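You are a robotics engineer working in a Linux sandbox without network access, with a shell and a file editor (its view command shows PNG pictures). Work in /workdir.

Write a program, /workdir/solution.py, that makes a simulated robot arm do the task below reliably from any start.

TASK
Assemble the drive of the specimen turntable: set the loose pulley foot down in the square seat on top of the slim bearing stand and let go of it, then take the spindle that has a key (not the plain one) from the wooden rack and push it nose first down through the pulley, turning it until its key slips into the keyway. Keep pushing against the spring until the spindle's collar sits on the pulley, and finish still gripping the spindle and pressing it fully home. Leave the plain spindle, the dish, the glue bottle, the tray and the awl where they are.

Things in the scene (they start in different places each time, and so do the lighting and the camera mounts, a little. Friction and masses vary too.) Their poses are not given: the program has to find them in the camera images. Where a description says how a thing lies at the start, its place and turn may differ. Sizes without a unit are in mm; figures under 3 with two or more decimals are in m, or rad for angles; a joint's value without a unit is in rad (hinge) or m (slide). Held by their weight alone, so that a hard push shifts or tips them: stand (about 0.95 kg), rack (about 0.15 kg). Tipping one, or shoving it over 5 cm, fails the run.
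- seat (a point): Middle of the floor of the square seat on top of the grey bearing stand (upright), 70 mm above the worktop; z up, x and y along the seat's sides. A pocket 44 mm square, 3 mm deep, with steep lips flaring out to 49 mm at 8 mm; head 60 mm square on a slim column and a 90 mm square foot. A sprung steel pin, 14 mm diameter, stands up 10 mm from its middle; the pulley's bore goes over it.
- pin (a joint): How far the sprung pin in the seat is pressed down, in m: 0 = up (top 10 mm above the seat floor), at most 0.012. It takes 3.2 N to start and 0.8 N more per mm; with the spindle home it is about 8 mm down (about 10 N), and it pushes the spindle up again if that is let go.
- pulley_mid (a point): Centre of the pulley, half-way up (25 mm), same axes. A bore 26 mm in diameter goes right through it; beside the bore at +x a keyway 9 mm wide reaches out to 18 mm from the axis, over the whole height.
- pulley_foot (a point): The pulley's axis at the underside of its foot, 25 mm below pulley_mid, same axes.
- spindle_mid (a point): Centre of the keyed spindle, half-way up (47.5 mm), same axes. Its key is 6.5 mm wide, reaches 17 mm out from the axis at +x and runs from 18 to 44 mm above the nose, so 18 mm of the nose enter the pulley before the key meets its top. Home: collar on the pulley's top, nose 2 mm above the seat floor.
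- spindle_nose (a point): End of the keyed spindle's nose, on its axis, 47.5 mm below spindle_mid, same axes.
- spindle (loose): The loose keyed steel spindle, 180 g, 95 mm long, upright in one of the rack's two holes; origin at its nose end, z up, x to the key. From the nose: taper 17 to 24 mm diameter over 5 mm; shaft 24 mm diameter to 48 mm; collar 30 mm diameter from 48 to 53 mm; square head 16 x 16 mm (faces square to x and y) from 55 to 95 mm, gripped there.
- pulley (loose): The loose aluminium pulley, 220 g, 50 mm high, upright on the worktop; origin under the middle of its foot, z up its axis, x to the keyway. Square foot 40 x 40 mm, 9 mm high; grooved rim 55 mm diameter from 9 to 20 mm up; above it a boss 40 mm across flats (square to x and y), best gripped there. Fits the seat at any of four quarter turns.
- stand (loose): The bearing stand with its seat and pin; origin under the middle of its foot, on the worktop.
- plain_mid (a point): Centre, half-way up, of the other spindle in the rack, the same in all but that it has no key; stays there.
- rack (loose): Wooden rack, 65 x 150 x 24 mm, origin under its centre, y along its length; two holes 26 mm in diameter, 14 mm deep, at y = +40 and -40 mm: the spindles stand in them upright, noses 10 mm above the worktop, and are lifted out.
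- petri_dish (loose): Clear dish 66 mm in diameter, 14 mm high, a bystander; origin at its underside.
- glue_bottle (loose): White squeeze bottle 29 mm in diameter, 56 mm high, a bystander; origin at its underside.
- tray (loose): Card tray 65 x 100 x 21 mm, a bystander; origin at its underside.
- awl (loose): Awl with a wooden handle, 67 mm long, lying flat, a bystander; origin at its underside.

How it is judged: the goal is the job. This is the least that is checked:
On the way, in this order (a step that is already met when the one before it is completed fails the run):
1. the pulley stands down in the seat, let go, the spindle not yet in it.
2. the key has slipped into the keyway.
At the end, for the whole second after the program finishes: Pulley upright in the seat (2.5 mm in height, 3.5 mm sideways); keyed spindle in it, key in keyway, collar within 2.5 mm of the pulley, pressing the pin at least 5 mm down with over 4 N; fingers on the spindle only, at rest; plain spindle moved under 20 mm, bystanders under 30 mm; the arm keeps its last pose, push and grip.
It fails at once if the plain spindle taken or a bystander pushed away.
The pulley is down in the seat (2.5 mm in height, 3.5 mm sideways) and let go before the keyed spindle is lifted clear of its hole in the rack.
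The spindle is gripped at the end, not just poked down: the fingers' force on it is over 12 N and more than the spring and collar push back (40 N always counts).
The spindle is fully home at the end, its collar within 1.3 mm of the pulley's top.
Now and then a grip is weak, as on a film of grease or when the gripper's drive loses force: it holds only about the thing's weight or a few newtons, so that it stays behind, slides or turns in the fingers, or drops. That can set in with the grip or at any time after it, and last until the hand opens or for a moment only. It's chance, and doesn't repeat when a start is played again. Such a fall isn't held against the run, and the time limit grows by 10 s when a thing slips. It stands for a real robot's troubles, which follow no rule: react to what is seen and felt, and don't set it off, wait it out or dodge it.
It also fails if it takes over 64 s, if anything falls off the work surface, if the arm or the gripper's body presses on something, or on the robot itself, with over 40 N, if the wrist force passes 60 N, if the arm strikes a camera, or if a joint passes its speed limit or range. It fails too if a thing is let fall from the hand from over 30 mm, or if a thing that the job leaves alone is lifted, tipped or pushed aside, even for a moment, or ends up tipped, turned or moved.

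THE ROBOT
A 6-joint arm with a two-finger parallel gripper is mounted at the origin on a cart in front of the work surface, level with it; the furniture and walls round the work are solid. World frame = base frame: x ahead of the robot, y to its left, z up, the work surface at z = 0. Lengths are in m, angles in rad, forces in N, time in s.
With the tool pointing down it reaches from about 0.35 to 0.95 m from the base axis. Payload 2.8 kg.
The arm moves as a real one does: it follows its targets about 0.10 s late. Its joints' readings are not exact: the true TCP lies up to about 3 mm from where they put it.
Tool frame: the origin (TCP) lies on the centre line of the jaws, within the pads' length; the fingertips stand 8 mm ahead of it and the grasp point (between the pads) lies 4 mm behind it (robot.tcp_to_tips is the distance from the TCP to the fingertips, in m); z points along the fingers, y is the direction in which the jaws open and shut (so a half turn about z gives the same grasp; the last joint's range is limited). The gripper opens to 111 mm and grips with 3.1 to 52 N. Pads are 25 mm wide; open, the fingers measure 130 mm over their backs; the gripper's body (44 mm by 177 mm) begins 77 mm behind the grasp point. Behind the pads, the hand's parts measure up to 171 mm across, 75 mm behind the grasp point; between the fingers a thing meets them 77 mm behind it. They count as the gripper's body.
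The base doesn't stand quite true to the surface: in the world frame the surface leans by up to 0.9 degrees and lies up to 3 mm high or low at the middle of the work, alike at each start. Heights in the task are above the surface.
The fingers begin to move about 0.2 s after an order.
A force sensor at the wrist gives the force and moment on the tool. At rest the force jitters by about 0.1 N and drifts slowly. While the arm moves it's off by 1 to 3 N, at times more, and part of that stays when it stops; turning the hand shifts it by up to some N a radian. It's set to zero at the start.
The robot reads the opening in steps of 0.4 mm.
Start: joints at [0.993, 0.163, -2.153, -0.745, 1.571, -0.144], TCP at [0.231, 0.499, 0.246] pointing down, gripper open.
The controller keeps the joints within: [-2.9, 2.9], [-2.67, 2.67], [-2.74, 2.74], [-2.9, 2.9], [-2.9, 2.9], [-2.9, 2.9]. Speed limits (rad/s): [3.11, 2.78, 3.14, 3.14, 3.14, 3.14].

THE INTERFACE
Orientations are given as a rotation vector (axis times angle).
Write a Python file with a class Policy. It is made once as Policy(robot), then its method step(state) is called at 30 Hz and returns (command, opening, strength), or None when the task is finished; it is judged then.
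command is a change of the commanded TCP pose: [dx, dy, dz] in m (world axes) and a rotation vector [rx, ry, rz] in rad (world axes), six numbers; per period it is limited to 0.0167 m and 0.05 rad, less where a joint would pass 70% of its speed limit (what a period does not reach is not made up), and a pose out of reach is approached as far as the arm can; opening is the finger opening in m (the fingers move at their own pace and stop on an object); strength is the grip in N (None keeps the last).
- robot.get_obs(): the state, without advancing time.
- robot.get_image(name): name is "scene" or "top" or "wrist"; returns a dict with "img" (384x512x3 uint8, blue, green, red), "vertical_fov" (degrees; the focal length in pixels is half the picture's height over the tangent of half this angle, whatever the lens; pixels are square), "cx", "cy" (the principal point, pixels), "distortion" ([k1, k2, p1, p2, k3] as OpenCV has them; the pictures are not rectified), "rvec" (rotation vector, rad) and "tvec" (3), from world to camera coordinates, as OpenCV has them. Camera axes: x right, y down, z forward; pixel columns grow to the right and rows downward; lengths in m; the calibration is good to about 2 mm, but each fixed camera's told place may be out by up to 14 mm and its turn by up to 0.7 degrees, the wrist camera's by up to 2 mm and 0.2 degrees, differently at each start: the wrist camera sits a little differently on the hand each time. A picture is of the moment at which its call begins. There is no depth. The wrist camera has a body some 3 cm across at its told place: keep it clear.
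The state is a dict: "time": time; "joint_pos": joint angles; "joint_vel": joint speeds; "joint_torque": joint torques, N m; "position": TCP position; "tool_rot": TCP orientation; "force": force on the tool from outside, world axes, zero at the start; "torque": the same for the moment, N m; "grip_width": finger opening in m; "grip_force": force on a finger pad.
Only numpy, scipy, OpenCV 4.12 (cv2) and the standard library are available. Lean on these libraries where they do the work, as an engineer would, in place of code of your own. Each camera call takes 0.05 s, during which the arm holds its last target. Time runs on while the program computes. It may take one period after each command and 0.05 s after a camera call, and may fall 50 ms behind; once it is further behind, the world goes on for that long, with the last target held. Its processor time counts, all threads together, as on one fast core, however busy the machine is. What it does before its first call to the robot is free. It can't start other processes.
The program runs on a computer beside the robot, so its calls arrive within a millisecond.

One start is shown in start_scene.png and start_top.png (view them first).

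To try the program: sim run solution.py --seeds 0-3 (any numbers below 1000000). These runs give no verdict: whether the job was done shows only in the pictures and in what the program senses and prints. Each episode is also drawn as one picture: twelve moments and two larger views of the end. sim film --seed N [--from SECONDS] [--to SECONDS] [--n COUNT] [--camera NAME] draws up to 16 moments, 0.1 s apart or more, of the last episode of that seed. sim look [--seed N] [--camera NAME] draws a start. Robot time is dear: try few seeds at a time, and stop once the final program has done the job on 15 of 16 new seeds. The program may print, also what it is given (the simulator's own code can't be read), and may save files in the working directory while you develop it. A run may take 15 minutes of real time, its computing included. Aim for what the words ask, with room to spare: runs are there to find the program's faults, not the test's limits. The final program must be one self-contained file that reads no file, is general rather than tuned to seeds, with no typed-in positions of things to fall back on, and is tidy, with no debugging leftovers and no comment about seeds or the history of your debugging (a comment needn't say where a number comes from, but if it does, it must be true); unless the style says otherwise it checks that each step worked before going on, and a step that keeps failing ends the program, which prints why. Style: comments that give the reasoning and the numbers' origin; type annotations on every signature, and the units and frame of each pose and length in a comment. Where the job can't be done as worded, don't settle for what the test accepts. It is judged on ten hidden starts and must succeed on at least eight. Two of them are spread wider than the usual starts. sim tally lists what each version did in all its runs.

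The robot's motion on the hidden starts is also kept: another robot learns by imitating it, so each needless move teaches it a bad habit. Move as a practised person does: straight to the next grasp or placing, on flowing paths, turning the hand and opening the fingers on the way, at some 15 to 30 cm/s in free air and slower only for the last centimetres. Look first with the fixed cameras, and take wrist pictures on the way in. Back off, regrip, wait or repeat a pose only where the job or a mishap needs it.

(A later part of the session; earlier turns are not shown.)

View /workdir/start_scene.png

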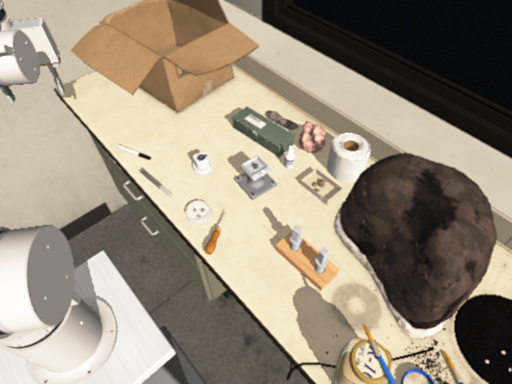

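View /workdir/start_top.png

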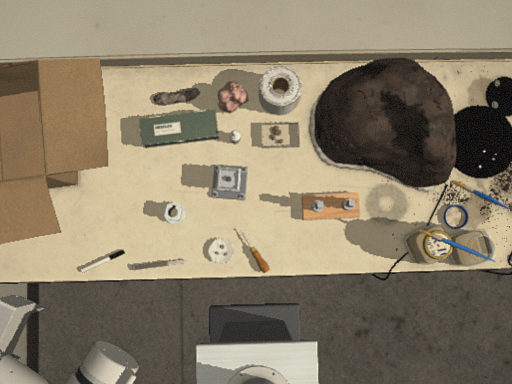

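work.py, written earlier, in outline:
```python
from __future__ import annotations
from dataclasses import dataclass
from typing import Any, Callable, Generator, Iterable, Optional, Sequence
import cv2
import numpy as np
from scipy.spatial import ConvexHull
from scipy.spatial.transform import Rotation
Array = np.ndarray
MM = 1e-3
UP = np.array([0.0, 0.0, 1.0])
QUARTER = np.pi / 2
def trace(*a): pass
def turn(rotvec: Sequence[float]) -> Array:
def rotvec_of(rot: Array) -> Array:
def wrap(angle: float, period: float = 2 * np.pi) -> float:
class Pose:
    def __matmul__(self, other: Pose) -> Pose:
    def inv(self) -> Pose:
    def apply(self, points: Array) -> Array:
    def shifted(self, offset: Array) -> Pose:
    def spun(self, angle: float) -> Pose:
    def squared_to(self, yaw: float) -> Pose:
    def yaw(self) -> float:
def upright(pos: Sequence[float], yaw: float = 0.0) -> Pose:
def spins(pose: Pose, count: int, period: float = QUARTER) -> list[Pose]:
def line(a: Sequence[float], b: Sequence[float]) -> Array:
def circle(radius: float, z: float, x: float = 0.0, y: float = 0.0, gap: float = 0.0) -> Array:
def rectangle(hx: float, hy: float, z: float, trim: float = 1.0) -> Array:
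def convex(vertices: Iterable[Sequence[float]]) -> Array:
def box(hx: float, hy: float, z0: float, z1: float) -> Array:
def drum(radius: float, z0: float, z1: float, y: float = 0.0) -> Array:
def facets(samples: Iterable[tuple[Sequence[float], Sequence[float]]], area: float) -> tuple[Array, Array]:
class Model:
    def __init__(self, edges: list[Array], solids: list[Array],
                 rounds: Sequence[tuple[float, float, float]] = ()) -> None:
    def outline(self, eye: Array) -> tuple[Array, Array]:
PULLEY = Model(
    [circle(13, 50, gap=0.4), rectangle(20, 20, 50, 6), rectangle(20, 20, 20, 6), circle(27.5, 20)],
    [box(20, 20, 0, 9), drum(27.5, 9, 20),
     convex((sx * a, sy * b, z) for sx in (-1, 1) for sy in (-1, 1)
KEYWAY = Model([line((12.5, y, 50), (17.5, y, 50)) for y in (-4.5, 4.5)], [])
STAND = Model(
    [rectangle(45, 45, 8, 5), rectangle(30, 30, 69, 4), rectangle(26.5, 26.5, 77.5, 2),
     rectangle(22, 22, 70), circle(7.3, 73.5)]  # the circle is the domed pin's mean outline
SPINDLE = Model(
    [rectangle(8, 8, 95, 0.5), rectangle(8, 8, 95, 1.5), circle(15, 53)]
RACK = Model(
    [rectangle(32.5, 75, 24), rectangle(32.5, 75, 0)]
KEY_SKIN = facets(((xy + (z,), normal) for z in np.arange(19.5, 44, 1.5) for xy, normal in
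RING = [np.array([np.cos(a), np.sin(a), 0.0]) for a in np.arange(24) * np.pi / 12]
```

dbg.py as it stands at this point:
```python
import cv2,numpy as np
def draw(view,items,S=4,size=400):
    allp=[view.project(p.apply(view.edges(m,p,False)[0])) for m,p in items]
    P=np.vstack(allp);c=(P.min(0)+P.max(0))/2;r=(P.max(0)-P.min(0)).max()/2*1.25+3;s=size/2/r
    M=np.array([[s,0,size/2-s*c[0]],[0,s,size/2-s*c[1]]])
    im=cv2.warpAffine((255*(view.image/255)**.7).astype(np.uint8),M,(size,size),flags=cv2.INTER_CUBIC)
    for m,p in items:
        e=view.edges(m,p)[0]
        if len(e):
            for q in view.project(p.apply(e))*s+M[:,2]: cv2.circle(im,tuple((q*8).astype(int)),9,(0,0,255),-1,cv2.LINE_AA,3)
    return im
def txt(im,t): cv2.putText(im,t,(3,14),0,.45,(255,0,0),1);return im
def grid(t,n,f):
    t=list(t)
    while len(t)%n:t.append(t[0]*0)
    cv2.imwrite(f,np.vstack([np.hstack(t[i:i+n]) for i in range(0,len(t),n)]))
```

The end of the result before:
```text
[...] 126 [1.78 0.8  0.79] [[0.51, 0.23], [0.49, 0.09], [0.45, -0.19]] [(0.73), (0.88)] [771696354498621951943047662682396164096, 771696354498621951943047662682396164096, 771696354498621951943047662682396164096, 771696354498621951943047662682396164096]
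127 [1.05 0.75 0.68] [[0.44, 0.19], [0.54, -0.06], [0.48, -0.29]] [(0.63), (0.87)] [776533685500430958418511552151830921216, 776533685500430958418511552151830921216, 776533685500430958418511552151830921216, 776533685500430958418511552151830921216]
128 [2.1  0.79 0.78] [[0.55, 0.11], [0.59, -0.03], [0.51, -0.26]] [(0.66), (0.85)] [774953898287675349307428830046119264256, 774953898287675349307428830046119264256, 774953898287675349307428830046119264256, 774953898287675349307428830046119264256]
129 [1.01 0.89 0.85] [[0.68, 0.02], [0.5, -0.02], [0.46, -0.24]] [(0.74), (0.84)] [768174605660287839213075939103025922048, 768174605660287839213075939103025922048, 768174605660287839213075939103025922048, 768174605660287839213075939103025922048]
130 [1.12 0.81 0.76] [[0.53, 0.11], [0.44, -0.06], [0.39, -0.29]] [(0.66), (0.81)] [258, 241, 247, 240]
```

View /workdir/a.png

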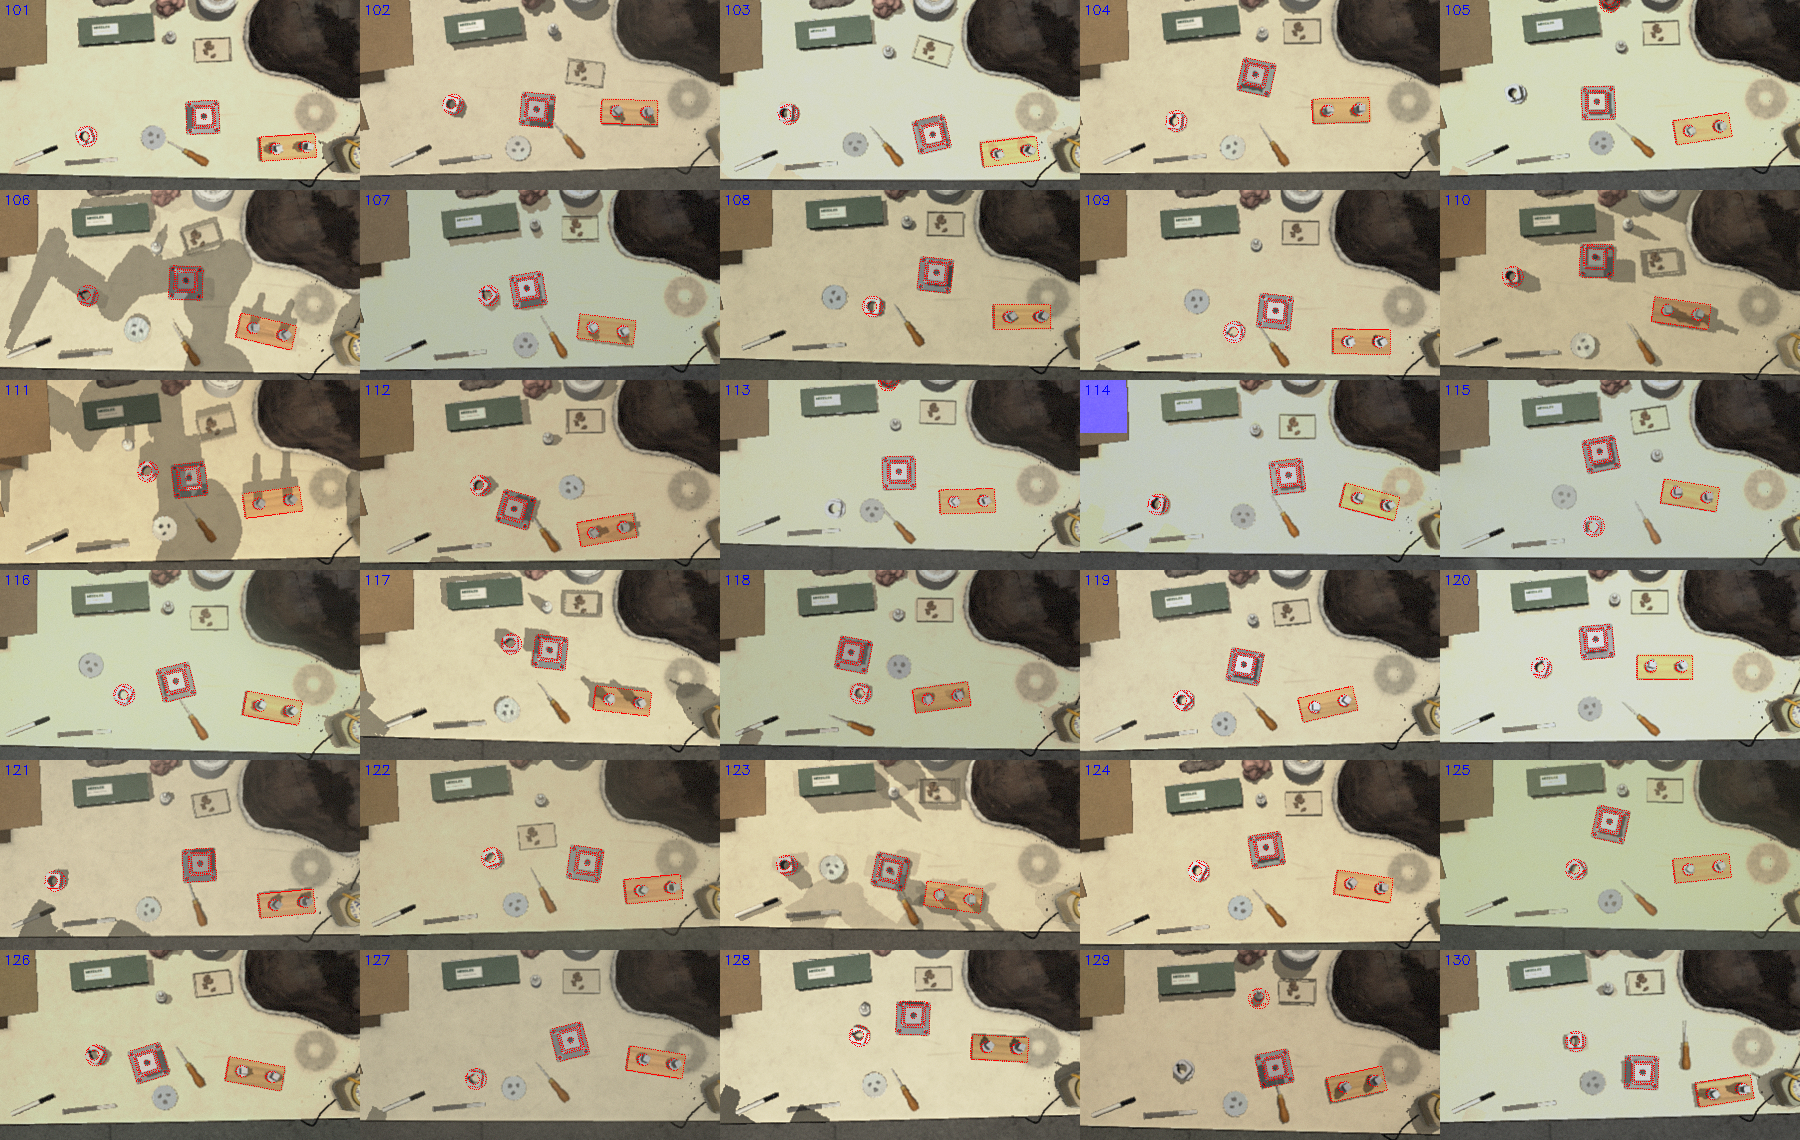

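```bash
cd /workdir; cat > t11.py <<'E'
from work import *;import work as W,pickle,glob;from dbg import *
D=pickle.load(open('data/looks.pkl','rb'))
for f in glob.glob('data/run*'):
    L=pickle.load(open(f,'rb'));D[f[9:13]]=dict(top=L['pics'][0][2],scene=L['pics'][1][2])
out=[]
for s,d in D.items():
    top,sc=View(d['top']),View(d['scene']);P,S,R=survey(top,sc)
    a,S2=locate(sc,STAND,[S],.05);b,R2=locate(sc,RACK,[R],.05);c,P2=locate(sc,PULLEY,spins(P.shifted(S2.pos-S.pos),4),.025)
    hue=redness(top.image.reshape(-1,3)).reshape(384,512);g=top.image[...,1]
    box=top.project(np.array([[.7,.42,.22]]))[0].astype(int)
    print(s,f'{a:.2f} {b:.2f} {c:.2f}',((S2.pos-S.pos)*1e3).round()[:2],((R2.pos-R.pos)*1e3).round()[:2],((P2.pos-P.pos)*1e3).round()[:2],f'table {np.median(hue[g>np.percentile(g,70)]):.2f} {np.median(hue[g>np.median(g)]):.2f} box {hue[box[1],box[0]]:.2f} rel {g[box[1],box[0]]/np.percentile(g,85):.2f}')
E
python3 t11.py
```

```text
101 0.73 0.83 0.66 [ 3. 21.] [-5. 14.] [ 5. 50.] table 0.17 0.16 box 0.43 rel 0.56
102 0.65 0.71 0.42 [10. 32.] [-0. 12.] [-0. 25.] table 0.22 0.21 box 0.48 rel 0.58
103 0.75 0.88 0.50 [-4.  4.] [-3.  0.] [-7. 25.] table 0.09 0.08 box 0.40 rel 0.53
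104 0.73 0.86 0.72 [ 4. 21.] [ 1. 12.] [ 3. 37.] table 0.22 0.21 box 0.48 rel 0.60
105 0.66 0.82 0.48 [ 1. 21.] [-6. -2.] [0. 5.] table 0.13 0.12 box 0.38 rel 0.54
106 0.65 0.83 0.66 [-1. 17.] [ 1. 17.] [-0. 25.] table 0.21 0.21 box 0.48 rel 0.60
107 0.28 0.41 0.26 [14. 85.] [-17.  46.] [24. 51.] table 0.09 0.08 box 0.34 rel 0.54
108 0.39 0.58 0.12 [18. 61.] [-9. 22.] [-20.  63.] table 0.23 0.23 box 0.47 rel 0.57
109 0.72 0.84 0.72 [ 2. 16.] [-3. 12.] [ 4. 24.] table 0.22 0.20 box 0.46 rel 0.57
110 0.66 0.81 0.50 [-8.  6.] [-11.   2.] [-6. 19.] table 0.27 0.26 box 0.51 rel 0.57
111 0.60 0.80 0.52 [-9. -6.] [-0. -3.] [-11.  -5.] table 0.29 0.29 box 0.55 rel 0.60
112 0.14 0.32 0.26 [-5. 74.] [-17.  67.] [ -4. 116.] table 0.25 0.24 box 0.50 rel 0.57
113 0.54 0.66 0.44 [23. 72.] [ 1. 38.] [11. 49.] table 0.12 0.11 box 0.39 rel 0.54
114 0.52 0.72 0.61 [24. 32.] [ 6. 15.] [21. 76.] table 0.04 0.03 box 0.36 rel 0.53
115 0.72 0.85 0.55 [-3.  4.] [-3.  2.] [-1. 10.] table 0.05 0.04 box 0.35 rel 0.53
116 0.51 0.64 0.57 [32. 55.] [ 3. 19.] [ 30. 108.] table 0.12 0.12 box 0.35 rel 0.54
117 0.56 0.81 0.66 [-2. 12.] [-4. 10.] [ 3. 19.] table 0.22 0.22 box 0.50 rel 0.60
118 0.52 0.74 0.54 [51. 61.] [18. 20.] [35. 54.] table 0.15 0.14 box 0.41 rel 0.53
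119 0.65 0.75 0.61 [ 4. 30.] [-7.  5.] [ 1. 53.] table 0.19 0.18 box 0.45 rel 0.57
120 0.67 0.78 0.64 [12. 39.] [ 1. 18.] [10. 58.] table 0.07 0.06 box 0.36 rel 0.55
121 0.57 0.73 0.54 [ 1. 29.] [-9.  2.] [-1. 58.] table 0.21 0.21 box 0.45 rel 0.57
122 0.79 0.89 0.66 [-9. -3.] [-9. -3.] [-10.  -0.] table 0.24 0.23 box 0.48 rel 0.56
123 0.71 0.77 0.53 [-3. 12.] [-8.  1.] [-2. 35.] table 0.25 0.24 box 0.52 rel 0.57
124 0.72 0.88 0.59 [ 2. 13.] [-4.  9.] [ 3. 22.] table 0.25 0.24 box 0.50 rel 0.57
125 0.65 0.84 0.64 [ 5. 22.] [-3. 11.] [ 5. 30.] table 0.15 0.15 box 0.39 rel 0.54
126 0.72 0.86 0.58 [-6.  1.] [-7. -6.] [-4.  8.] table 0.21 0.20 box 0.47 rel 0.56
127 0.70 0.84 0.59 [-11.  16.] [-9.  3.] [-17.  44.] table 0.20 0.20 box 0.47 rel 0.57
128 0.70 0.87 0.68 [-5. 21.] [-7. 14.] [-4. 28.] table 0.20 0.19 box 0.46 rel 0.57
129 0.59 0.75 0.26 [-11.  20.] [-15.  -4.] [-20.   7.] table 0.26 0.26 box 0.47 rel 0.60
130 0.59 0.75 0.60 [11. 23.] [ 1. 15.] [17. 47.] table 0.10 0.09 box 0.40 rel 0.54
dfed 0.73 0.81 0.54 [-8.  2.] [-9. -2.] [-7.  6.] table 0.24 0.24 box 0.49 rel 0.58
175a 0.72 0.77 0.57 [-20.   6.] [-18.   6.] [-18.   5.] table 0.25 0.24 box 0.51 rel 0.56
5717 0.74 0.88 0.66 [10. -2.] [13.  1.] [10. -2.] table 0.10 0.10 box 0.35 rel 0.53
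9dac 0.78 0.81 0.58 [ 2. -8.] [ 4. -6.] [  1. -10.] table 0.24 0.24 box 0.51 rel 0.58
1c01 0.77 0.88 0.63 [ 13. -21.] [ 14. -23.] [ 13. -18.] table 0.30 0.30 box 0.52 rel 0.59
d66f 0.80 0.89 0.62 [ 6. 14.] [ 5. 12.] [ 9. 27.] table 0.04 0.04 box 0.37 rel 0.53
3773 0.77 0.91 0.49 [ 3. -2.] [ 5. -7.] [-12. -18.] table 0.04 0.04 box 0.35 rel 0.53
26e8 0.79 0.88 0.61 [-20.   1.] [-20.  -0.] [-20.   9.] table 0.13 0.12 box 0.38 rel 0.53
cdda 0.79 0.90 0.62 [ -4. -16.] [ -6. -12.] [ -0. -12.] table 0.05 0.04 box 0.36 rel 0.55
ff5d 0.81 0.91 0.55 [-0. -4.] [ 4. -5.] [-2. -3.] table 0.07 0.07 box 0.33 rel 0.52
35f2 0.78 0.90 0.75 [ -2. -19.] [  0. -17.] [ -3. -18.] table 0.15 0.14 box 0.38 rel 0.53
e25e 0.78 0.92 0.67 [8. 3.] [6. 1.] [10. 11.] table 0.25 0.25 box 0.53 rel 0.59
17cc 0.79 0.90 0.70 [-17.  -9.] [-17.  -9.] [-16. -10.] table 0.22 0.22 box 0.47 rel 0.60
fa88 0.75 0.86 0.66 [-6.  8.] [-2. 11.] [-4.  5.] table 0.22 0.22 box 0.47 rel 0.56
2715 0.76 0.90 0.63 [-3. -1.] [-2. -1.] [-0.  2.] table 0.25 0.25 box 0.52 rel 0.58
91c0 0.78 0.90 0.57 [-11.   2.] [-14.   3.] [-7.  3.] table 0.13 0.13 box 0.38 rel 0.53
```

```bash
cd /workdir && ls && cat work.py | sed -n 1,560p
```

```bash
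cd /workdir && sed -n '561,$p' work.py
```

```bash
cd /workdir && cat t6.py t10.py dev.py mkfault.py; sim tally | tail -40
```

```text
a.png
b.png
c.png
calib.py
ctl.py
d.png
data
dbg.py
dev.py
f0.png
f1.py
f2.py
f3.py
f4.py
f7.png
fly.py
grab.py
looks
mkfault.py
o1.txt
o_14.txt
o_15.txt
o_2.txt
o_4.txt
o_6.txt
o_9.txt
p.out
pics
plot.py
show.py
show2.py
start_scene.png
start_top.png
t1.py
t10.py
t11.py
t2.py
t3.py
t4.py
t5.py
t6.py
t7.py
t8.py
t9.py
v1.py
v2.py
v3.py
vis.py
vis2.py
work.py
work_v1.py
"""Assemble the turntable drive: seat the pulley, then press the keyed spindle home through it.

The fixed cameras place pulley, stand and rack to 2 or 3 cm. Wrist pictures taken on the way bring
that to about 1 mm by laying edge models of the parts on the picture. The held part and its target
are measured with the same camera, so the errors of its mount and of the arm largely cancel. The
last millimetres go by force.

Units are m, rad, N and s, except that the parts' shapes are written in mm where that is said.
"World" is the robot's base frame; a part's own frame is the one of the task description.
"""
from __future__ import annotations

from dataclasses import dataclass
from typing import Any, Callable, Generator, Iterable, Optional, Sequence

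import cv2
import numpy as np
from scipy.spatial import ConvexHull
from scipy.spatial.transform import Rotation

cv2.setNumThreads(1)  # all threads' time counts, so more of them would gain nothing

Array = np.ndarray
MM = 1e-3
UP = np.array([0.0, 0.0, 1.0])
QUARTER = np.pi / 2


def trace(*a): pass


# ------------------------------------------------------------------------------------- geometry

def turn(rotvec: Sequence[float]) -> Array:
    """Rotation matrix of a rotation vector (rad)."""
    return cv2.Rodrigues(np.asarray(rotvec, float))[0]


def rotvec_of(rot: Array) -> Array:
    """Rotation vector (rad) of a rotation matrix."""
    return Rotation.from_matrix(rot).as_rotvec()


def wrap(angle: float, period: float = 2 * np.pi) -> float:
    """The angle (rad) brought within half a period (rad) of zero."""
    return (angle + period / 2) % period - period / 2


@dataclass(frozen=True)
class Pose:
    """A frame: its axes (the columns of rot) and its origin (pos, m) in a parent frame."""
    rot: Array
    pos: Array

    def __matmul__(self, other: Pose) -> Pose:
        return Pose(self.rot @ other.rot, self.rot @ other.pos + self.pos)

    def inv(self) -> Pose:
        """The parent's pose in this frame."""
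        return Pose(self.rot.T, -self.rot.T @ self.pos)

    def apply(self, points: Array) -> Array:
        """Points (m) from this frame into the parent frame."""
        return points @ self.rot.T + self.pos

    def shifted(self, offset: Array) -> Pose:
        """Moved by offset (m, parent's axes)."""
        return Pose(self.rot, self.pos + offset)

    def spun(self, angle: float) -> Pose:
        """Turned by angle (rad) about its own z axis."""
        return Pose(self.rot @ turn(UP * angle), self.pos)

    def squared_to(self, yaw: float) -> Pose:
        """An upright pose, given the whole quarter turns that bring it nearest to yaw (rad)."""
        return self.spun(QUARTER * round((yaw - self.yaw) / QUARTER))

    @property
    def yaw(self) -> float:
        """Heading of the x axis (rad) about the parent's z axis."""
        return float(np.arctan2(self.rot[1, 0], self.rot[0, 0]))


def upright(pos: Sequence[float], yaw: float = 0.0) -> Pose:
    """Pose of an upright thing at pos (m) with its x axis at yaw (rad), in a level parent frame."""
    return Pose(turn(UP * yaw), np.asarray(pos, float))


def spins(pose: Pose, count: int, period: float = QUARTER) -> list[Pose]:
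    """The pose at count even turns about its z axis over period (rad)."""
    return [pose.spun(period * i / count) for i in range(count)]


# ------------------------------------------------------------------------------ the parts' shapes
# Arguments in this section are in mm, in the part's own frame; models and solids are kept in m.

def line(a: Sequence[float], b: Sequence[float]) -> Array:
    """Samples of a straight edge, about 2.5 mm apart: rows of point (mm) and tangent."""
    start, span = np.asarray(a, float), np.subtract(b, a, dtype=float)
    length = np.linalg.norm(span)
    count = max(2, round(length / 2.5))
    points = start + np.outer((np.arange(count) + 0.5) / count, span)
    return np.hstack([points, np.tile(span / length, (count, 1))])


def circle(radius: float, z: float, x: float = 0.0, y: float = 0.0, gap: float = 0.0) -> Array:
    """Samples of a level circle about (x, y, z), leaving out gap (rad) on either side of +x."""
    count = max(12, round(radius * 2.5))
    a = gap + (np.arange(count) + 0.5) / count * 2 * (np.pi - gap)
    c, s, zero = np.cos(a), np.sin(a), np.zeros(count)
    return np.column_stack([x + radius * c, y + radius * s, z + zero, -s, c, zero])


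def rectangle(hx: float, hy: float, z: float, trim: float = 1.0) -> Array:
    """Samples of a level rectangle of half sizes hx, hy at height z, less trim at each corner."""
    return np.vstack([line((s * hx, trim - hy, z), (s * hx, hy - trim, z)) for s in (-1, 1)]
                     + [line((trim - hx, s * hy, z), (hx - trim, s * hy, z)) for s in (-1, 1)])


def convex(vertices: Iterable[Sequence[float]]) -> Array:
    """A convex solid as its face planes (n, d): n.p + d < 0 inside, with p in m."""
    return np.unique(ConvexHull(np.array(list(vertices)) * MM).equations.round(7), axis=0)


def box(hx: float, hy: float, z0: float, z1: float) -> Array:
    """Solid block of half sizes hx, hy from height z0 to z1."""
    return convex((x, y, z) for x in (-hx, hx) for y in (-hy, hy) for z in (z0, z1))


def drum(radius: float, z0: float, z1: float, y: float = 0.0) -> Array:
    """Solid upright cylinder at (0, y) from height z0 to z1, as a 16-sided prism."""
    return convex((radius * np.cos(a), y + radius * np.sin(a), z)
                  for a in np.arange(16) * np.pi / 8 for z in (z0, z1))


def facets(samples: Iterable[tuple[Sequence[float], Sequence[float]]], area: float) -> tuple[Array, Array]:
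    """Surface samples (point, normal) of area mm^2 each, as points (m) and area vectors (m^2)."""
    points, normals = zip(*samples)
    return np.array(points, float) * MM, np.array(normals, float) * area * MM ** 2


class Model:
    """A part's sharp edges, the solids that can hide them, and its round sides (radius, z0, z1)."""

    def __init__(self, edges: list[Array], solids: list[Array],
                 rounds: Sequence[tuple[float, float, float]] = ()) -> None:
        self.edges = np.vstack(edges)
        self.solids = solids
        self.rounds = rounds

    def outline(self, eye: Array) -> tuple[Array, Array]:
        """Edge points (m) and tangents, with the round sides' contours as seen from eye (m, own frame)."""
        edges = [self.edges]
        reach, direction = np.hypot(eye[0], eye[1]) / MM, np.arctan2(eye[1], eye[0])
        for radius, z0, z1 in self.rounds:
            if reach > 2 * radius:
                for a in direction + np.array([-1, 1]) * np.arccos(radius / reach):
                    x, y = radius * np.cos(a), radius * np.sin(a)
                    edges.append(line((x, y, z0), (x, y, z1)))
        samples = np.vstack(edges)
        return samples[:, :3] * MM, samples[:, 3:]


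# Sizes are the task's. Those it does not give (the boss's chamfers; the stand's foot plate, bolts,
# head plate and outer lips; the hand) were read from wrist pictures.
PULLEY = Model(
    [circle(13, 50, gap=0.4), rectangle(20, 20, 50, 6), rectangle(20, 20, 20, 6), circle(27.5, 20)],
    [box(20, 20, 0, 9), drum(27.5, 9, 20),
     convex((sx * a, sy * b, z) for sx in (-1, 1) for sy in (-1, 1)
            for a, b in ((20, 15), (15, 20)) for z in (20, 50))])
KEYWAY = Model([line((12.5, y, 50), (17.5, y, 50)) for y in (-4.5, 4.5)], [])
STAND = Model(
    [rectangle(45, 45, 8, 5), rectangle(30, 30, 69, 4), rectangle(26.5, 26.5, 77.5, 2),
     rectangle(22, 22, 70), circle(7.3, 73.5)]  # the circle is the domed pin's mean outline
    + [circle(4.7, 12.5, x, y) for x in (-36, 36) for y in (-36, 36)],
    [box(45, 45, 0, 8), box(30, 30, 60, 69)]
    + [convex((x * c - y * s, x * s + y * c, z) for y in (-26, 26)
              for x, z in ((22, 69), (22, 73), (24.5, 78), (26.5, 77.5), (26.5, 69)))
       for c, s in ((1, 0), (0, 1), (-1, 0), (0, -1))])
# Without its key, so that it fits both spindles. The head's top counts twice: it tells the heading.
SPINDLE = Model(
    [rectangle(8, 8, 95, 0.5), rectangle(8, 8, 95, 1.5), circle(15, 53)]
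    + [line((x, y, 58), (x, y, 94)) for x in (-8, 8) for y in (-8, 8)],
    [drum(12, 0, 48), drum(15, 48, 53), box(8, 8, 53, 95)],
    [(12, 15, 47)])
# With the collars and shafts of the spindles standing in it.
RACK = Model(
    [rectangle(32.5, 75, 24), rectangle(32.5, 75, 0)]
    + [circle(radius, z, 0, y) for y in (-40, 40) for radius, z in ((15, 63), (12.3, 24))],
    [box(32.5, 75, 0, 24)] + [drum(12, 24, 105, y) for y in (-40, 40)])

# In the spindle's frame: the key's upright faces (kept a little inside their edges), the shaft
# beside it, the rack's top round the hole, and the shaft with a margin for the picture's blur.
KEY_SKIN = facets(((xy + (z,), normal) for z in np.arange(19.5, 44, 1.5) for xy, normal in
                   [((16.5, y), (1, 0, 0)) for y in (-2, 0, 2)]
                   + [((x, s * 2.75), (0, s, 0)) for x in (13.5, 15.5) for s in (-1, 1)]), 3.4)
RING = [np.array([np.cos(a), np.sin(a), 0.0]) for a in np.arange(24) * np.pi / 12]
SHAFT_SKIN = facets(((12 * normal + UP * z, normal) for z in np.arange(18, 46, 4) for normal in RING), 12.5)
WOOD_SKIN = facets(((24 * normal + UP * 14, UP) for normal in RING), 10.0)
SHAFT_HALO = [drum(13.3, 12, 48)]

# In the tool frame, a little oversize, with the jaws shut.
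PALM = box(22, 200, -200, -78)
FINGERS = {side: convex((x, side * y, z) for x in (-13.5, 13.5)
                        for y, z in ((-1, 9), (7, 9), (-1, -78), (26, -78))) for side in (-1, 1)}


def hand_solids(opening: float) -> list[Array]:
    """Palm and fingers in the tool frame at an opening (m)."""
    return [PALM] + [planes - np.outer(planes[:, 1], [0, 0, 0, side * opening / 2])
                     for side, planes in FINGERS.items()]


def hidden(points: Array, eye: Array, solids: Sequence[Array]) -> Array:
    """Which points (m) a solid hides from eye (m); all in the solids' frame."""
    blocked = np.zeros(len(points), bool)
    for planes in solids:
        # Shrunk by 0.3 mm, so that a solid does not hide its own near edges.
        height = planes[:, :3] @ points.T + planes[:, 3:] + 0.3 * MM
        slope = planes[:, :3] @ (eye - points).T + 1e-12
        cross = -height / slope
        enter = np.where(slope < 0, cross, 0.0).max(axis=0)
        leave = np.where(slope > 0, cross, 1.0).min(axis=0)
        blocked |= np.maximum(enter, 0.0) < np.minimum(leave, 1.0)
    return blocked


# ------------------------------------------------------------------- fitting models to pictures

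# A shadow changes brightness but hardly hue, so hue is made to count double in an edge.
HUE_GAIN = (2 * np.eye(3) - np.full((3, 3), 1 / 3)).astype(np.float32)
BLACK = 25.0  # grey levels added before taking ratios, so that noise in the dark makes no edges
SEEN = 0.45   # least agreement of a fit; true wrist fits mostly scored 0.6 to 0.95

Obstacle = tuple[Pose, Sequence[Array]]  # a world pose and the solids in its frame


class View:
    """One picture with its calibration and what is known to stand in its way."""

    def __init__(self, shot: dict[str, Any], obstacles: Sequence[Obstacle] = ()) -> None:
        self.image = cv2.GaussianBlur(shot["img"].astype(np.float32), (0, 0), 0.7)
        self.focal = self.image.shape[0] / 2 / np.tan(np.radians(shot["vertical_fov"]) / 2)  # pixels
        self.matrix = np.array([[self.focal, 0, shot["cx"]], [0, self.focal, shot["cy"]], [0, 0, 1]])
        self.distortion = np.asarray(shot["distortion"], float)
        self.from_world = Pose(turn(shot["rvec"]), np.asarray(shot["tvec"], float))
        self.eye = self.from_world.inv().pos  # m, world
        self.obstacles = list(obstacles)
        # Edge direction as (cos, sin) of the doubled angle, its length saturating with relative
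        # contrast: that is alike in light and shadow, ignores which side is darker, and lets
        # clutter average to zero.
        log = cv2.transform(cv2.log(self.image + BLACK), HUE_GAIN)
        gx, gy = (cv2.Sobel(log, cv2.CV_32F, dx, 1 - dx, scale=1 / 8) for dx in (1, 0))
        mean = np.full((1, 3), 1 / 3, np.float32)
        xx, yy, xy = (cv2.transform(product, mean) for product in (gx * gx, gy * gy, gx * gy))
        energy = xx + yy + 0.022 ** 2
        self.field = cv2.merge([(xx - yy) / energy, 2 * xy / energy])

    def project(self, points: Array) -> Array:
        """Pixels of world points (m).

        Written out because cv2.projectPoints folds points far outside the picture back into it.
        These lenses have radial distortion only.
        """
        local = self.from_world.apply(points)
        xy = local[:, :2] / np.maximum(local[:, 2:], 0.02)
        r2 = np.minimum((xy ** 2).sum(axis=1, keepdims=True), 2.0)
        k1, k2, _, _, k3 = self.distortion
        return xy * (1 + r2 * (k1 + r2 * (k2 + r2 * k3))) * self.focal + self.matrix[:2, 2]

    def on_level(self, pixel: Array, z: float) -> Array:
        """The world point (m) at height z (m) seen at a pixel."""
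        xy = cv2.undistortPoints(np.asarray(pixel, float).reshape(1, 1, 2), self.matrix, self.distortion)
        ray = self.from_world.rot.T @ np.append(xy.ravel(), 1.0)
        return self.eye + ray * (z - self.eye[2]) / ray[2]

    def sees(self, points: Array) -> Array:
        """Which world points (m) are in the picture and behind no obstacle."""
        pixels = self.project(points)
        seen = ((pixels > 4) & (pixels < np.array(self.image.shape[1::-1]) - 5)).all(axis=1)
        for pose, solids in self.obstacles:
            local = pose.inv()
            seen &= ~hidden(local.apply(points), local.apply(self.eye), solids)
        return seen

    def colours(self, points: Array) -> Array:
        """The picture's colours at world points (m)."""
        return sample(self.image, self.project(points)[None])[0]

    def edges(self, model: Model, pose: Pose, masked: bool = True) -> tuple[Array, Array]:
        """Edge points (m) and tangents, in its own frame, that a model at a world pose shows the camera.

        If masked, those outside the picture or behind an obstacle are left out as well.
        """
        eye = pose.inv().apply(self.eye)
        points, tangents = model.outline(eye)
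        seen = ~hidden(points, eye, model.solids)
        if masked:
            seen &= self.sees(pose.apply(points))
        return points[seen], tangents[seen]

    def normals(self, pose: Pose, points: Array, tangents: Array) -> tuple[Array, Array, Array]:
        """Pixels, picture normals and weights of the edges() of a part at a world pose.

        An edge seen nearly end-on covers few pixels and so weighs little.
        """
        pixels = self.project(pose.apply(points))
        along = self.project(pose.apply(points + tangents * MM)) - pixels
        length = np.linalg.norm(along, axis=1) + 1e-9
        return pixels, along[:, ::-1] * [-1, 1] / length[:, None], length / length.max()


def sample(image: Array, pixels: Array) -> Array:
    """An image's interpolated values at an (n, m, 2) array of pixels."""
    return cv2.remap(image, pixels.astype(np.float32), None, cv2.INTER_LINEAR,
                     borderMode=cv2.BORDER_REPLICATE)


def doubled(normals: Array) -> Array:
    """(cos, sin) of twice the angle of unit vectors, to compare with View.field."""
    x, y = normals.T
    return np.column_stack([x * x - y * y, 2 * x * y])


def agreements(view: View, model: Model, poses: Sequence[Pose]) -> Array:
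    """How well a model's visible edges match the picture (0 chance, 1 perfect) at like world poses."""
    points, tangents = view.edges(model, poses[0])
    scores = np.zeros(len(poses))
    for i, pose in enumerate(poses if len(points) >= 3 else ()):
        pixels, normals, weights = view.normals(pose, points, tangents)
        match = (sample(view.field, pixels[None])[0] * doubled(normals)).sum(axis=1)
        scores[i] = np.average(match, weights=weights)
    return scores


def search(view: View, model: Model, guesses: Sequence[Pose], radius: float) -> Pose:
    """The best world pose, to a pixel, from sliding each guess by about radius (m) at its height."""
    best_score, best = -1.0, guesses[0]
    for guess in guesses:
        points, tangents = view.edges(model, guess, masked=False)
        pixels, normals, weights = view.normals(guess, points, tangents)
        centre = guess.apply(points.mean(axis=0))
        reach = int(radius * view.focal / np.linalg.norm(centre - view.eye)) + 1
        cells = pixels.round().astype(int)
        corner = cells.min(axis=0)
        width, height = cells.max(axis=0) - corner + 1
        if max(width, height) > view.image.shape[0]:  # far outside the picture
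            continue
        template = np.zeros((height, width, 2), np.float32)
        np.add.at(template, tuple((cells - corner).T[::-1]), doubled(normals) * weights[:, None] / weights.sum())
        window = cv2.warpAffine(view.field, np.column_stack([np.eye(2), reach - corner]),
                                (width + 2 * reach, height + 2 * reach), flags=cv2.INTER_NEAREST)
        _, score, _, peak = cv2.minMaxLoc(cv2.matchTemplate(window, template, cv2.TM_CCORR))
        if score > best_score:
            found = view.on_level(view.project(centre[None])[0] + peak - reach, centre[2])
            best_score, best = score, guess.shifted(found - centre)
    return best


def refine(view: View, model: Model, pose: Pose) -> Pose:
    """Shift and spin an upright world pose until the model's edges lie on the picture's.

    Robust Gauss-Newton, with the matches found anew in each round. The height is kept: one picture
    gives it only by apparent size, which erred by 2 to 3 mm.
    """
    points, tangents = view.edges(model, pose)
    if len(points) < 10:
        return pose
    offsets, rows = np.arange(-5, 5.1, 0.5), np.arange(len(points))  # offsets: pixels along the normal
    damping = np.diag([0.02, 0.02, 0.3]) ** 2                        # x, y (m), spin (rad)
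    for gate in (2.5, 1.8, 1.3, 1.0, 0.8):                           # pixels; further matches fade out
        # Across each model edge, find the nearest clear step in colour to a fraction of a pixel.
        pixels, normals, weights = view.normals(pose, points, tangents)
        profile = sample(view.image, pixels[:, None] + normals[:, None] * offsets[:, None])
        contrast = np.linalg.norm((profile[:, 2:] - profile[:, :-2]) @ HUE_GAIN, axis=2)
        contrast /= profile.mean(axis=(1, 2))[:, None] + BLACK
        inner = contrast[:, 1:-1]
        merit = ((inner >= contrast[:, :-2]) & (inner > contrast[:, 2:])) * inner / (inner + 0.06)
        merit *= np.exp(-0.5 * (offsets[2:-2] / (1.5 * gate)) ** 2)
        k = merit.argmax(axis=1)
        left, top, right = (contrast[rows, k + i] for i in range(3))
        miss = offsets[k + 2] + 0.25 * np.clip((right - left) / (2 * top - left - right + 1e-9), -1, 1)
        weights = weights * merit[rows, k] / (1 + (miss / gate) ** 2)
        # How each edge moves across itself in the picture as the part shifts and spins.
        to_camera = view.from_world @ pose
        local = to_camera.apply(points)
        pull = np.column_stack([normals, -(normals * local[:, :2]).sum(axis=1) / local[:, 2]])
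        pull = (pull * view.focal / local[:, 2:]) @ to_camera.rot
        jacobian = np.column_stack([pull[:, :2], np.cross(points, pull)[:, 2]])
        x, y, spin = np.linalg.solve(jacobian.T @ (jacobian * weights[:, None]) + np.linalg.inv(damping),
                                     jacobian.T @ (weights * miss))
        pose = pose @ upright((x, y, 0), spin)
    return pose


def locate(view: View, model: Model, guesses: Sequence[Pose], radius: float) -> tuple[float, Pose]:
    """(agreement, world pose) of an upright part within radius (m) of one of the guessed world poses."""
    pose = refine(view, model, search(view, model, guesses, radius))
    return float(agreements(view, model, [pose])[0]), pose


def best_of(hits: Iterable[tuple[float, Pose]]) -> Optional[Pose]:
    """The pose with the highest score, if there is any."""
    return max(hits, key=lambda hit: hit[0], default=(0.0, None))[1]


class Track:
    """What is known of one upright part's world pose, improved by each wrist picture."""

    def __init__(self, model: Model, pose: Pose, doubt: float, height_doubt: float,
                 headings: int = 1, landmark: Optional[float] = None) -> None:
        self.model = model
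        self.doubt = doubt        # m; how far off it may be sideways
        self.headings = headings  # to try within a quarter turn; 1 once the heading is known
        self.landmark = landmark  # m; height on its axis that a picture must show to tell the heading
        self.sightings: list[tuple[View, Pose]] = []
        self.expect(pose, height_doubt)

    def expect(self, pose: Pose, height_doubt: float) -> None:
        """Start afresh from a world pose whose height is good to height_doubt (m)."""
        self.pose = pose
        self.equations = [np.array([[0, 0, 1, pose.pos[2]]]) / height_doubt]  # weighted, in x, y, z (m)

    def update(self, view: View) -> bool:
        """Fit the part in a new picture; False if it is not clearly seen there."""
        edges = self.pose.apply(view.edges(self.model, self.pose, masked=False)[0])
        seen = view.sees(edges)
        if seen.mean() < 0.5:
            return False
        score, pose = locate(view, self.model, spins(self.pose, self.headings), self.doubt)
        trace('track', self, view, pose, seen.mean(), score)
        if score < SEEN:
            return False
        if self.landmark is None or view.sees(pose.apply(UP[None] * self.landmark))[0]:
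            pose, self.headings = pose.squared_to(self.pose.yaw), 1
        else:
            pose = Pose(self.pose.rot, pose.pos)
        self.sightings.append((view, pose))
        self.doubt = 0.006
        # One picture puts the part on a ray, taken as good to 0.7 mm; the rays cross at its height.
        ray = edges[seen].mean(axis=0) + pose.pos - self.pose.pos - view.eye
        ray /= ray[2]
        foot = pose.pos - ray * pose.pos[2]
        self.equations.append(np.column_stack([np.eye(2), -ray[:2], foot[:2]]) / (0.7 * MM))
        system = np.vstack(self.equations)
        height = np.linalg.lstsq(system[:, :3], system[:, 3], rcond=None)[0][2]
        # Sideways the latest picture counts alone: the camera's mounting error turns with the hand.
        self.pose = Pose(pose.rot, foot + ray * height)
        return True

    def evidence(self, measure: Callable[[View, Pose], Array], since: int = 0) -> Array:
        """A measure of the part's four quarter turns, summed over its sightings from number since on."""
        return sum((measure(view, Pose(self.pose.rot, pose.pos)) for view, pose in self.sightings[since:]),
                   np.zeros(4))


# ------------------------------------------------------------------------ recognising the parts

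class Failure(Exception):
    """The job cannot go on."""


class Mishap(Exception):
    """A step went wrong and may be tried again."""


def islands(top: View, feature: Array, radius: float, count: int) -> list[Pose]:
    """World poses within reach where a feature map fills a disc of radius (m) but not its surround."""
    inner = radius * top.focal / top.eye[2]
    size = int(2.1 * inner)
    distance = np.hypot(*np.mgrid[-size:size + 1, -size:size + 1])
    disc, ring = distance < inner, (distance > 1.5 * inner) & (distance < size)
    response = cv2.filter2D(feature, -1, (disc / disc.sum() - ring / ring.sum()).astype(np.float32))
    rows, columns = np.nonzero((response == cv2.dilate(response, np.ones((size, size)))) & (response > 0))
    found: list[Pose] = []
    for i in np.argsort(-response[rows, columns]):
        point = top.on_level(np.array([columns[i], rows[i]]), 0.03) * [1, 1, 0]
        if point[0] > 0.25 and 0.33 < np.linalg.norm(point) < 0.95:  # ahead of the cart, in reach
            found.append(upright(point))
        if len(found) == count:
            break
    return found


def bore_darkness(view: View, pulley: Pose) -> float:
    """How much darker (0 to 1) the bore of a pulley (world pose) is than the top face round it."""
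    mouth, face = (view.colours(pulley.apply(circle(radius, 50)[:, :3] * MM)).mean() for radius in (6, 18))
    return float(np.clip(1 - mouth / face, 0, 1))


def survey(top: View, scene: View) -> tuple[Pose, Pose, Pose]:
    """World poses of pulley, stand and rack from the fixed cameras, good to 2 or 3 cm."""
    busy = np.linalg.norm(top.field, axis=2)
    blue, _, red = cv2.split(top.image)
    orange = np.clip(((red - blue) / (red + blue + 30) - 0.15) * 10, 0, 1)  # the cream worktop gives 0
    stand = best_of(locate(top, STAND, spins(spot, 8), 0.025) for spot in islands(top, busy, 0.05, 4))
    rack = best_of(locate(top, RACK, spins(spot, 18, np.pi), 0.04) for spot in islands(top, orange, 0.055, 2))
    if stand is None or rack is None:
        raise Failure("the top camera does not show the stand and the rack")
    # The pulley is only 20 pixels wide, so both cameras vote; the stand tells how far they disagree.
    # From the scene camera's low angle the bore is black, which the dish and the bottle lack.
    offset = locate(scene, STAND, [stand], 0.05)[1].pos - stand.pos
    votes = []
    for spot in islands(top, busy, 0.028, 10):
        if np.linalg.norm(spot.pos - stand.pos) > 0.07 and np.linalg.norm(spot.pos - rack.pos) > 0.08:
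            above, pulley = locate(top, PULLEY, spins(spot, 4), 0.02)
            expected = pulley.shifted(offset)
            aside, seen = locate(scene, PULLEY, spins(expected, 4), 0.008)
            votes.append((above + aside + max(bore_darkness(scene, pose) for pose in (expected, seen)), pulley))
    pulley = best_of(votes)
    if pulley is None:
        raise Failure("the fixed cameras do not show the pulley")
    trace('votes', np.sort([v[0] for v in votes])[::-1][:3])
    return pulley, stand, rack


def redness(colours: Array) -> Array:
    """Log ratio of red to blue, which a shadow leaves nearly unchanged."""
    return np.log((colours[:, 2] + 10) / (colours[:, 0] + 10))


class Clutter:
    """The big things on the bench, such as an open carton, that may reach up to the hand's body."""

    # m, tool frame: outline of the body (44 by 177 mm) and of the wrist camera (30 mm, 76 mm out).
    OUTLINE = np.array([(x, y, 0) for x in (-22, 22) for y in (-88, -45, 45, 88)]
                       + [(91, 0, 0), (80, -15, 0), (80, 15, 0)]) * MM
    HEIGHT = 0.22  # m; that of the carton's flaps, triangulated from the two fixed cameras

    def __init__(self, top: View) -> None:
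        self.top = top
        self.scale = (top.eye[2] - self.HEIGHT) / top.focal  # m per pixel
        # Far browner than the worktop, which a shadow is not, and wider than any of the job's parts.
        hue = redness(top.image.reshape(-1, 3)).reshape(top.image.shape[:2])
        brown = hue > np.median(hue[top.image[..., 1] > np.median(top.image[..., 1])]) + 0.3
        big = cv2.morphologyEx(brown.astype(np.uint8), cv2.MORPH_OPEN, np.ones((int(0.085 / self.scale),) * 2))
        self.distance = cv2.distanceTransform(1 - big, cv2.DIST_L2, 3)

    def room(self, pos: Array, yaw: float) -> float:
        """The gap (m) to the hand when it points down at yaw (rad) over pos (m, world)."""
        outline = upright([pos[0], pos[1], self.HEIGHT], yaw).apply(self.OUTLINE)
        return float(sample(self.distance, self.top.project(outline)[None]).min() * self.scale)


def keyway_evidence(view: View, pulley: Pose) -> Array:
    """For each quarter turn of a pulley (world pose): how much its top looks notched there."""
    poses = spins(pulley, 4, 2 * np.pi)
    spots = np.array([pose.apply(np.array([15.0, 0, 50]) * MM) for pose in poses])
    shade = view.colours(spots).mean(axis=1)
    walls = np.array([agreements(view, KEYWAY, [pose])[0] for pose in poses])
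    return (walls + np.clip(1 - shade / np.median(shade), 0, 1)) * view.sees(spots)


def skin_colours(view: View, spindle: Pose, skin: tuple[Array, Array]) -> tuple[Array, Array, Array]:
    """Visible surface samples of a spindle (world pose): colour, pixels covered, whether clear of the shaft."""
    points, areas = skin
    eye = spindle.inv().apply(view.eye)
    rays = eye - points
    cover = (rays * areas).sum(axis=1) * view.focal ** 2 / np.linalg.norm(rays, axis=1) ** 3
    seen = (cover > 0) & ~hidden(points, eye, SPINDLE.solids) & view.sees(spindle.apply(points))
```

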